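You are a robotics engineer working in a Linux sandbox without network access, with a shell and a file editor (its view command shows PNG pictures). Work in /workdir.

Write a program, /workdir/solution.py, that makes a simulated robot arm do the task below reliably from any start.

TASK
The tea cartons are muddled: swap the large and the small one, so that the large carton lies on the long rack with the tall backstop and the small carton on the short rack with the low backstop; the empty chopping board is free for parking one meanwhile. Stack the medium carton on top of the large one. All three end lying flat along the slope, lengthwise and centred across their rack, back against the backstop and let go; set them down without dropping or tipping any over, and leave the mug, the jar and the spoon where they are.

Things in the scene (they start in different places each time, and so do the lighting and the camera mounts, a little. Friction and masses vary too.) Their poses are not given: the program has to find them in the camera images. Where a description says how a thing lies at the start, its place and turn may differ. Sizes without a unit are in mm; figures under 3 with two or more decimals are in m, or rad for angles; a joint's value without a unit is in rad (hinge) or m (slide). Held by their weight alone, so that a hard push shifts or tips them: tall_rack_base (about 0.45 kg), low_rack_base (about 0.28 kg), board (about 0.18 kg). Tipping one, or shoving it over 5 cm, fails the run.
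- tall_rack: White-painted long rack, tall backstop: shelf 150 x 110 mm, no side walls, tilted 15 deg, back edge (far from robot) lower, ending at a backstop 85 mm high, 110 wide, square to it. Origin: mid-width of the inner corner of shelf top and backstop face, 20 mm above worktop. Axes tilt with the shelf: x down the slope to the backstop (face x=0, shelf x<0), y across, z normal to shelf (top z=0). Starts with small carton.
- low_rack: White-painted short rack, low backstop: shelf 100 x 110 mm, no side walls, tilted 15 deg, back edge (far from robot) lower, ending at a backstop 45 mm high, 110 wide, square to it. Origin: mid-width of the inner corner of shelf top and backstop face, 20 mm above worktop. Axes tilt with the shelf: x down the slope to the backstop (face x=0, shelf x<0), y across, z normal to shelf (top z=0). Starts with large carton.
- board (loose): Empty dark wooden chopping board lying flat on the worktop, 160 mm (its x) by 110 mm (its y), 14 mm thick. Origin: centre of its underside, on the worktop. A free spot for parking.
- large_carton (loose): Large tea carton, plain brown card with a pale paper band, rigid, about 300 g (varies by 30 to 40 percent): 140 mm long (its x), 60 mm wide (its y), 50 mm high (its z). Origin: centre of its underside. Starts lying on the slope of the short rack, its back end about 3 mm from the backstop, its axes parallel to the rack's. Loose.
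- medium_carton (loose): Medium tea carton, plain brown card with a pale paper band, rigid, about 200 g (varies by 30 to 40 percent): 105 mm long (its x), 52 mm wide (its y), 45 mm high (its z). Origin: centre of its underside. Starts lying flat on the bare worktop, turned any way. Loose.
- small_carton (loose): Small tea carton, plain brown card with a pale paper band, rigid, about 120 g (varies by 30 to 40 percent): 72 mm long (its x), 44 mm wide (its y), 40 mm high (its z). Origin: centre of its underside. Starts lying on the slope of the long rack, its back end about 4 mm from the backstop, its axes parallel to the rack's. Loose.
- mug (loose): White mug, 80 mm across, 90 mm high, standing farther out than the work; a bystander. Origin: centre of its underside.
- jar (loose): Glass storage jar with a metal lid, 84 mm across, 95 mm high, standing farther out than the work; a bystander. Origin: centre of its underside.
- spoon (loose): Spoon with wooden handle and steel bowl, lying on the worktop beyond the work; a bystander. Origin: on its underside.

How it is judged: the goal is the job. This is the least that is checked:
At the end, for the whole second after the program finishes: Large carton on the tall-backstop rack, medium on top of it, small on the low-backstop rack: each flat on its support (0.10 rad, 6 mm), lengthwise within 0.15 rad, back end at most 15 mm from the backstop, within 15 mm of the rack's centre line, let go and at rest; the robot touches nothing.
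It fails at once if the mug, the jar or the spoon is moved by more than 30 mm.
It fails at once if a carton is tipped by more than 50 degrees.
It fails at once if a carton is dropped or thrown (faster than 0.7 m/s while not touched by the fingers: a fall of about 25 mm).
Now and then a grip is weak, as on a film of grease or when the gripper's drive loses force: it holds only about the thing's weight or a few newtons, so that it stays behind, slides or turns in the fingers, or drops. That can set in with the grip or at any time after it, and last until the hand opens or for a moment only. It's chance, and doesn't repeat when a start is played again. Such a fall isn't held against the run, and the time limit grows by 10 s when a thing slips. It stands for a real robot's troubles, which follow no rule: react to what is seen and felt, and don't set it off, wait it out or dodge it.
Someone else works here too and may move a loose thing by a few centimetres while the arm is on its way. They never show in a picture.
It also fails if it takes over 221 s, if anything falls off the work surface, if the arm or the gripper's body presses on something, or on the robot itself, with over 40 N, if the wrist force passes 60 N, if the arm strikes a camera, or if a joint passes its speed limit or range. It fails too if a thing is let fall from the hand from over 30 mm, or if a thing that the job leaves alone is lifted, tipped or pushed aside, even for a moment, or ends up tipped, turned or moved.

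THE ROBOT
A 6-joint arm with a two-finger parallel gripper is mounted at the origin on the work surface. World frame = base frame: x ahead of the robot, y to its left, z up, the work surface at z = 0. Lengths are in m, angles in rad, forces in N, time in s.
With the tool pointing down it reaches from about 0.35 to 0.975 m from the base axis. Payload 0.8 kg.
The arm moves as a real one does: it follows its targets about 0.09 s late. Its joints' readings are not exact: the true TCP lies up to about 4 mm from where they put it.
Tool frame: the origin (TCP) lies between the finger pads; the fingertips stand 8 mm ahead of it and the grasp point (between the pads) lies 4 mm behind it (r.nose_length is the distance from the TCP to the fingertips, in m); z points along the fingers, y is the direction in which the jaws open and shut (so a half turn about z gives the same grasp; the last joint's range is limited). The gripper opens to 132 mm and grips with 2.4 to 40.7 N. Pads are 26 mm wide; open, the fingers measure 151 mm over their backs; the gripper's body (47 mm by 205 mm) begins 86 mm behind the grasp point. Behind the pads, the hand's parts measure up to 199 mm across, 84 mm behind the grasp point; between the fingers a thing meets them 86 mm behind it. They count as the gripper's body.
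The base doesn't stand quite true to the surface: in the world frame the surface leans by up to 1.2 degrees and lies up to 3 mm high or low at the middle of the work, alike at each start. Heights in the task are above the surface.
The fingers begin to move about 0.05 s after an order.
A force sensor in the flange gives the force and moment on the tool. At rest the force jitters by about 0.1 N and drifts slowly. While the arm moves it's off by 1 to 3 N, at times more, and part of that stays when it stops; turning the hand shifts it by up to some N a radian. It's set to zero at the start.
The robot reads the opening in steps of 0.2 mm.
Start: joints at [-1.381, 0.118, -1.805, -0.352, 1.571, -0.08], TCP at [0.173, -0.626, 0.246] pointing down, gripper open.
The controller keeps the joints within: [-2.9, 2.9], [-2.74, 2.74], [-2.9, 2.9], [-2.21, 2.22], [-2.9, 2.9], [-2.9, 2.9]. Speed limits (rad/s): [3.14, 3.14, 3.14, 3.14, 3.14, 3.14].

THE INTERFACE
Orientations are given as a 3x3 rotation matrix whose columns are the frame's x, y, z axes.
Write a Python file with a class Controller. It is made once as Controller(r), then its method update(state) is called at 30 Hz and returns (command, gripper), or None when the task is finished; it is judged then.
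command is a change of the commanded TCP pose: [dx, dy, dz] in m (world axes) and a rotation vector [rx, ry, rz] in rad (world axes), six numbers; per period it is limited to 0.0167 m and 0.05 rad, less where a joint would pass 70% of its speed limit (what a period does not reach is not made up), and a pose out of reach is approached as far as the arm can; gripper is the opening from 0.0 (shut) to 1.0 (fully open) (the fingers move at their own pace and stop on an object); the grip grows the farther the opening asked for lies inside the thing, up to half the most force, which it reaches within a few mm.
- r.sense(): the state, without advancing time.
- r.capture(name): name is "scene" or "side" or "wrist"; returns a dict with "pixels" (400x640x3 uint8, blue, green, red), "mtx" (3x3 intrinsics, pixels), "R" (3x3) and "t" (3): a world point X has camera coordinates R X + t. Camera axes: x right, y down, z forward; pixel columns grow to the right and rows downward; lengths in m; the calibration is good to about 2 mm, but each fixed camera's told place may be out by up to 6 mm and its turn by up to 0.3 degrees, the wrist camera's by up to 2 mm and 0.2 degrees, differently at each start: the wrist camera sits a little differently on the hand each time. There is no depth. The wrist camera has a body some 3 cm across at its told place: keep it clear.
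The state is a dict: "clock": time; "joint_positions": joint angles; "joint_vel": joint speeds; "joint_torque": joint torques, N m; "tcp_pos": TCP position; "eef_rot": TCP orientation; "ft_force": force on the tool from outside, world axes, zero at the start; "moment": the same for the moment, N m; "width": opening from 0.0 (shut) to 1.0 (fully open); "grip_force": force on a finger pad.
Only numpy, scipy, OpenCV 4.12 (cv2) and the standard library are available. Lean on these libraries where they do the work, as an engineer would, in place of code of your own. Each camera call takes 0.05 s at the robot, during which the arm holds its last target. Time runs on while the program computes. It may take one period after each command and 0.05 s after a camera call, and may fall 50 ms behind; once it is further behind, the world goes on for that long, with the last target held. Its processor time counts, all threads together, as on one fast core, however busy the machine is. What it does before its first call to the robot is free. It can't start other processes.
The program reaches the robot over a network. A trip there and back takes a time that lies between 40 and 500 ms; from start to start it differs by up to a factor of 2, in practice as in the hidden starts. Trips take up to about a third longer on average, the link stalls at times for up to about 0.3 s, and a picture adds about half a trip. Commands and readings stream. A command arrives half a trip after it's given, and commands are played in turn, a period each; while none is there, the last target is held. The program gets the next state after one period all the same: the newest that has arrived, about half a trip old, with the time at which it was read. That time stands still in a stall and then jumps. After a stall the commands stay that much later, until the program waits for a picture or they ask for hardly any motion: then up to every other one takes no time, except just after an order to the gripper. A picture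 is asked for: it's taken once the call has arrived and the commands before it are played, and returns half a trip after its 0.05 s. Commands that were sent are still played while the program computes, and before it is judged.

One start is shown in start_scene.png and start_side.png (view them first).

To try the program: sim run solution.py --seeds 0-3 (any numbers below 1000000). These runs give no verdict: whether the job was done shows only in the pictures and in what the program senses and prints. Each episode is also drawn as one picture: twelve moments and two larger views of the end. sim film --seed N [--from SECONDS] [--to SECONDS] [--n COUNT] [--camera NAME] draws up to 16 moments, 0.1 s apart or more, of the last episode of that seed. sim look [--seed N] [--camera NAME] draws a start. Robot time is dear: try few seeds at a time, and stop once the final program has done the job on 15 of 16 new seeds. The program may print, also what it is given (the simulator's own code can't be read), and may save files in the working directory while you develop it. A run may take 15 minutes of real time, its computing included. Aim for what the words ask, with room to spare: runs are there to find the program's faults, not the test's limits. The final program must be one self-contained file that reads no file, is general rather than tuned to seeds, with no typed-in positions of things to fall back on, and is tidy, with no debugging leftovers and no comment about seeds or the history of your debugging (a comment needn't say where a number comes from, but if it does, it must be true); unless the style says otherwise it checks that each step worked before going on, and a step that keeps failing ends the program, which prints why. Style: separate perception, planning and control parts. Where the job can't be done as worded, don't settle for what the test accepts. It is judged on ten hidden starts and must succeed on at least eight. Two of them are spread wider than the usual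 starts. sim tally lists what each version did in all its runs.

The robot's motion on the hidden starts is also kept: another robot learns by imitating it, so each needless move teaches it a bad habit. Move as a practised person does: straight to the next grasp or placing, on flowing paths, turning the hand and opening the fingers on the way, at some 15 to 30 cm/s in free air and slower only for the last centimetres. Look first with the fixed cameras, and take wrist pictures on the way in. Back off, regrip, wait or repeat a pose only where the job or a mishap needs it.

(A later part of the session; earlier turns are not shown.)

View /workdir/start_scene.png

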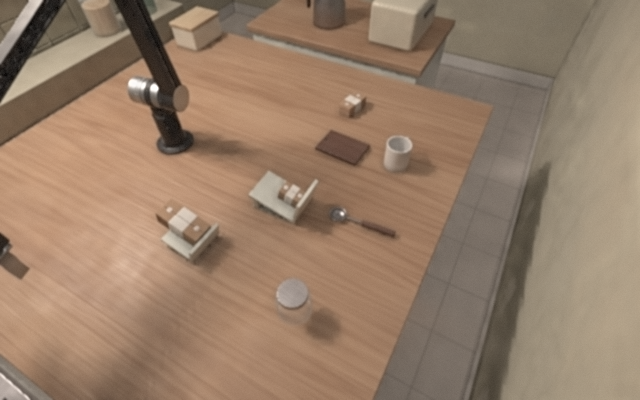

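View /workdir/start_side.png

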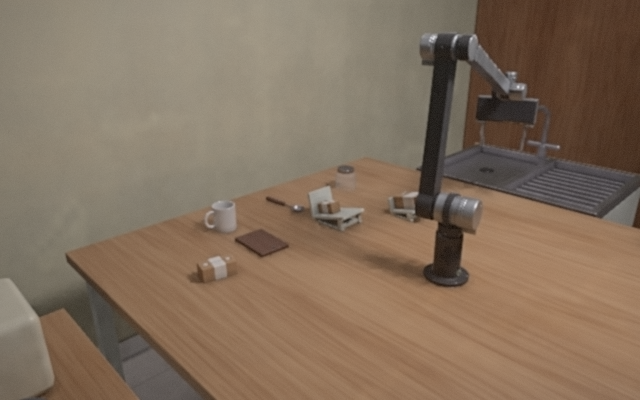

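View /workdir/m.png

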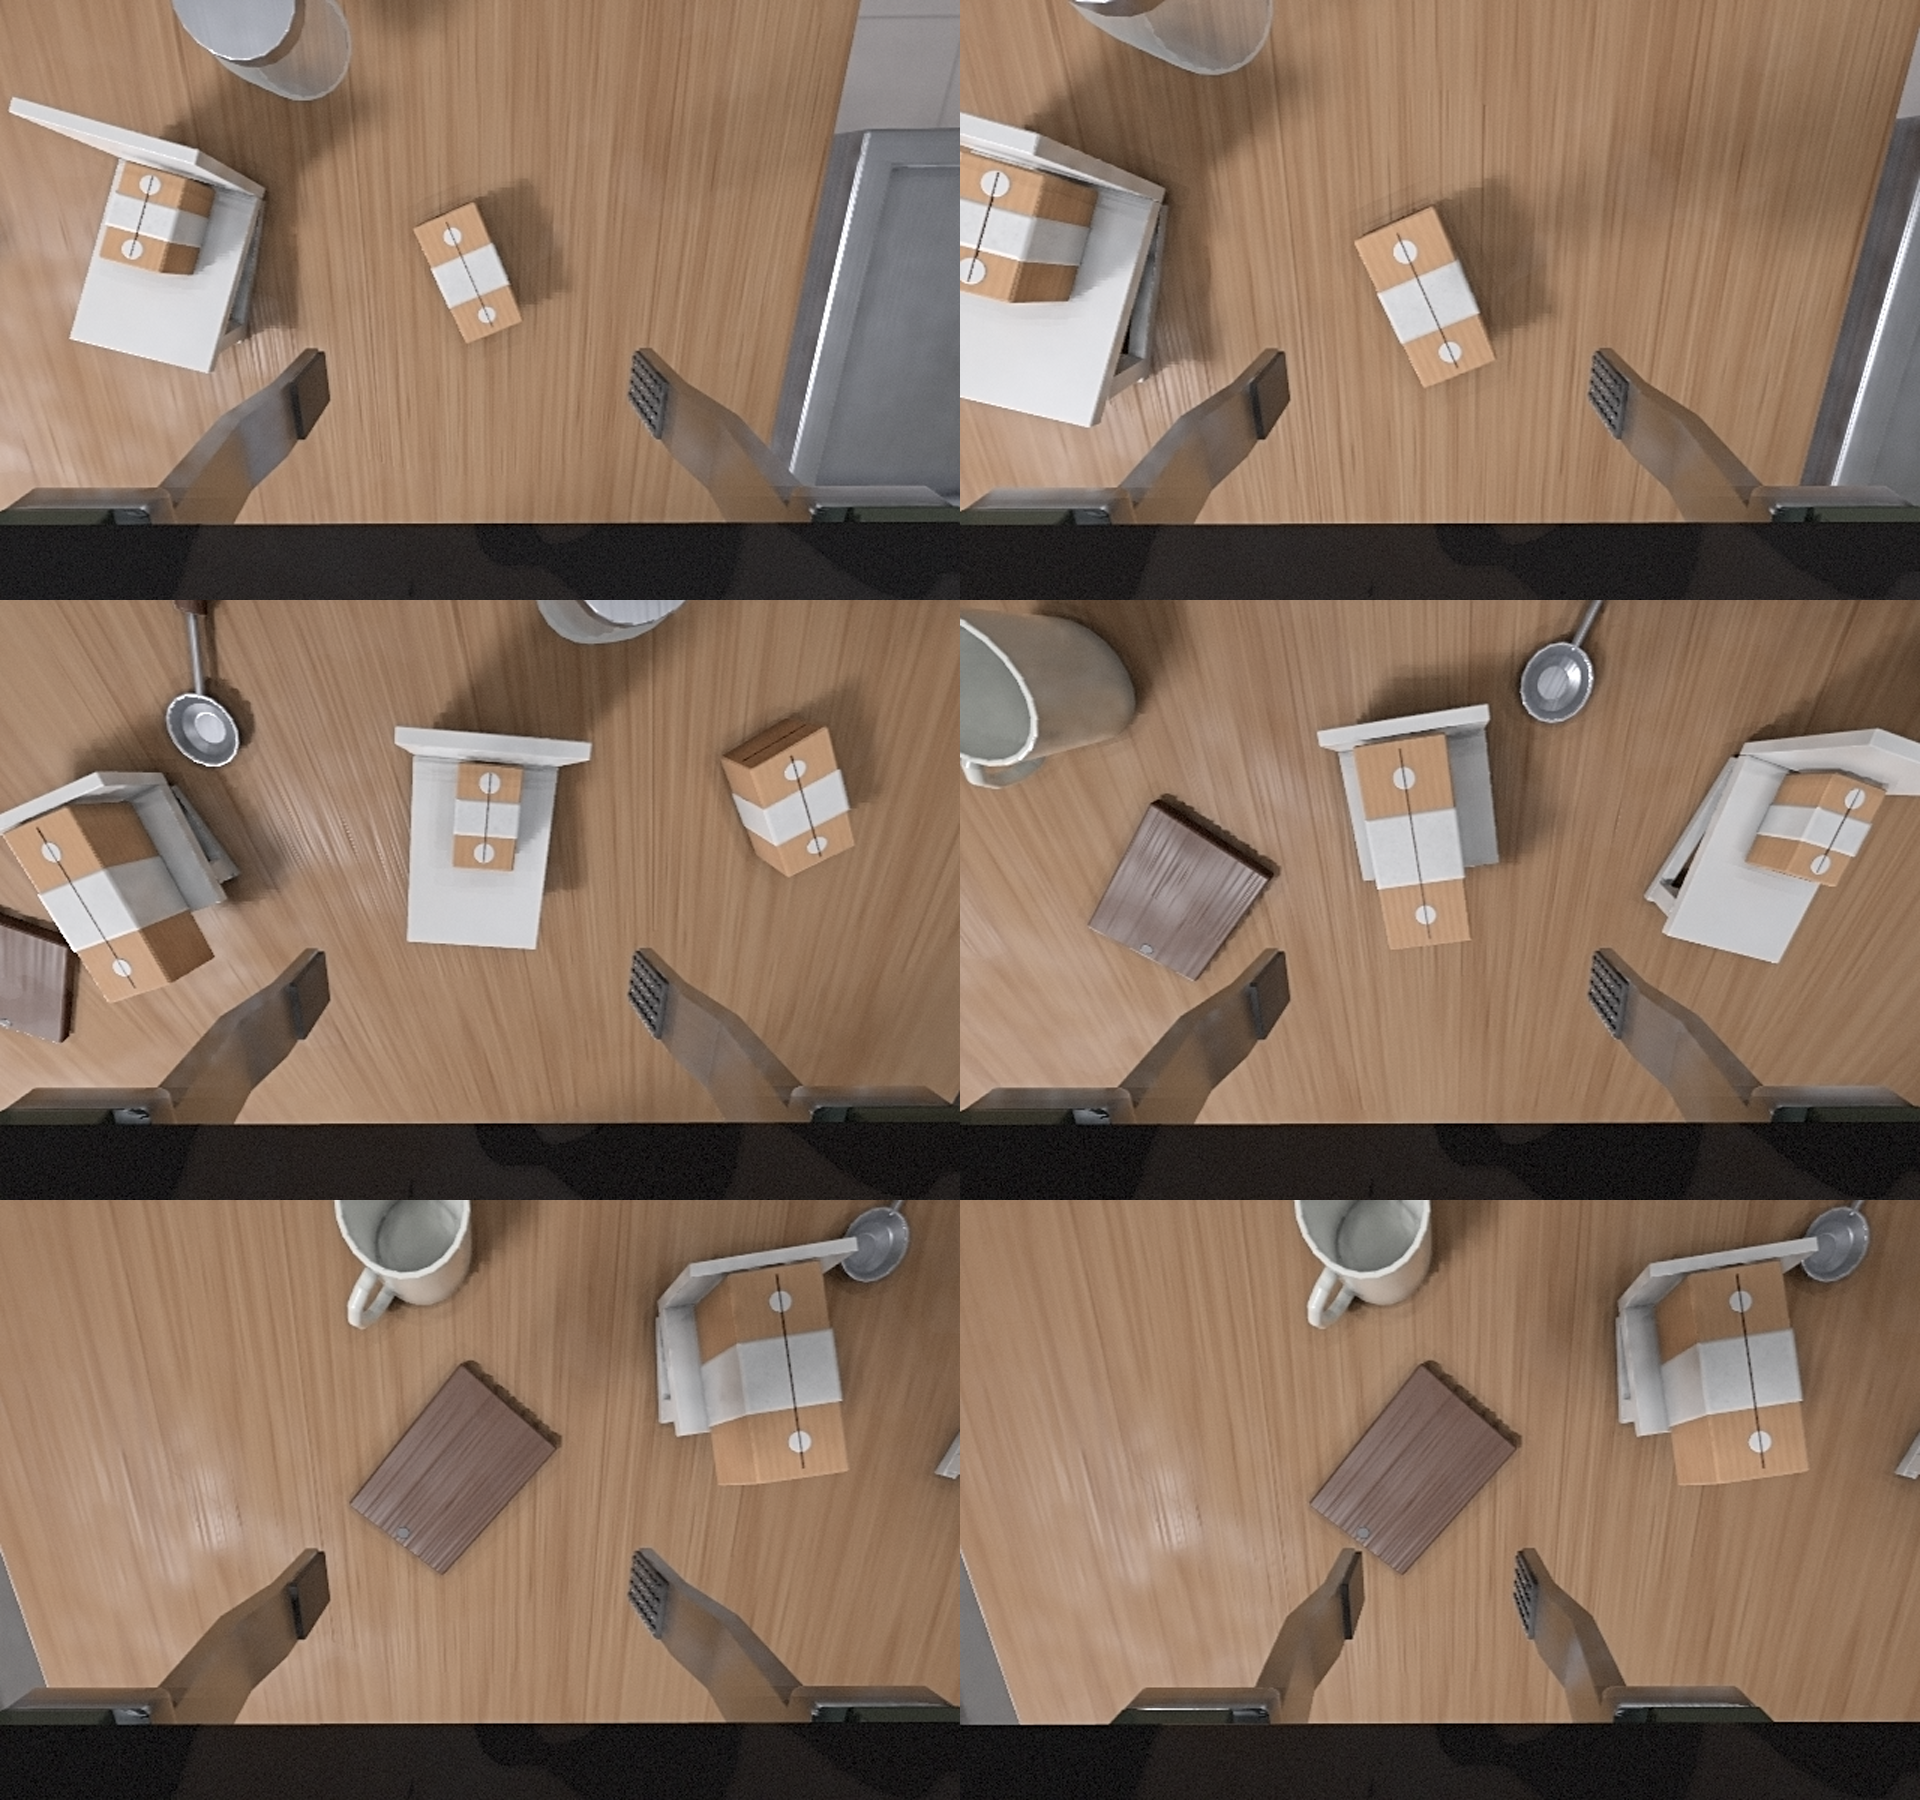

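```bash
cd /workdir; python3 - <<'E'
import pickle,cv2,numpy as np
log,pics=pickle.load(open('/workdir/data/p1.pkl','rb'))
def pale(im):
    f=im.astype('f4')+4; return np.log(f[...,0]/f[...,2])
def vis(im): return cv2.cvtColor(np.clip((pale(im)+.8)*280,0,255).astype('u1'),cv2.COLOR_GRAY2BGR)
cr=[pics[1][0]['pixels'][110:290,230:390],pics[2][0]['pixels'][70:250,250:410],pics[3][0]['pixels'][60:240,220:380],pics[3][0]['pixels'][70:250,450:610]]
z=lambda a:cv2.resize(a,None,fx=3,fy=3,interpolation=cv2.INTER_CUBIC)
cv2.imwrite('m.png',np.vstack([z(np.hstack(cr)),z(vis(np.hstack(cr)))]))
rows=[]
for s in (4,9,15,19):
    d=pickle.load(open(f'data/s{s}.pkl','rb'))
    a=d['scene']['pixels'][70:350,110:450];b=d['side']['pixels'][90:370,150:490]
    rows.append(np.hstack([a,vis(a),b,vis(b)]))
cv2.imwrite('m2.png',cv2.resize(np.vstack(rows),None,fx=1.45,fy=1.45,interpolation=cv2.INTER_CUBIC))
E
```

View /workdir/m.png

View /workdir/m2.png

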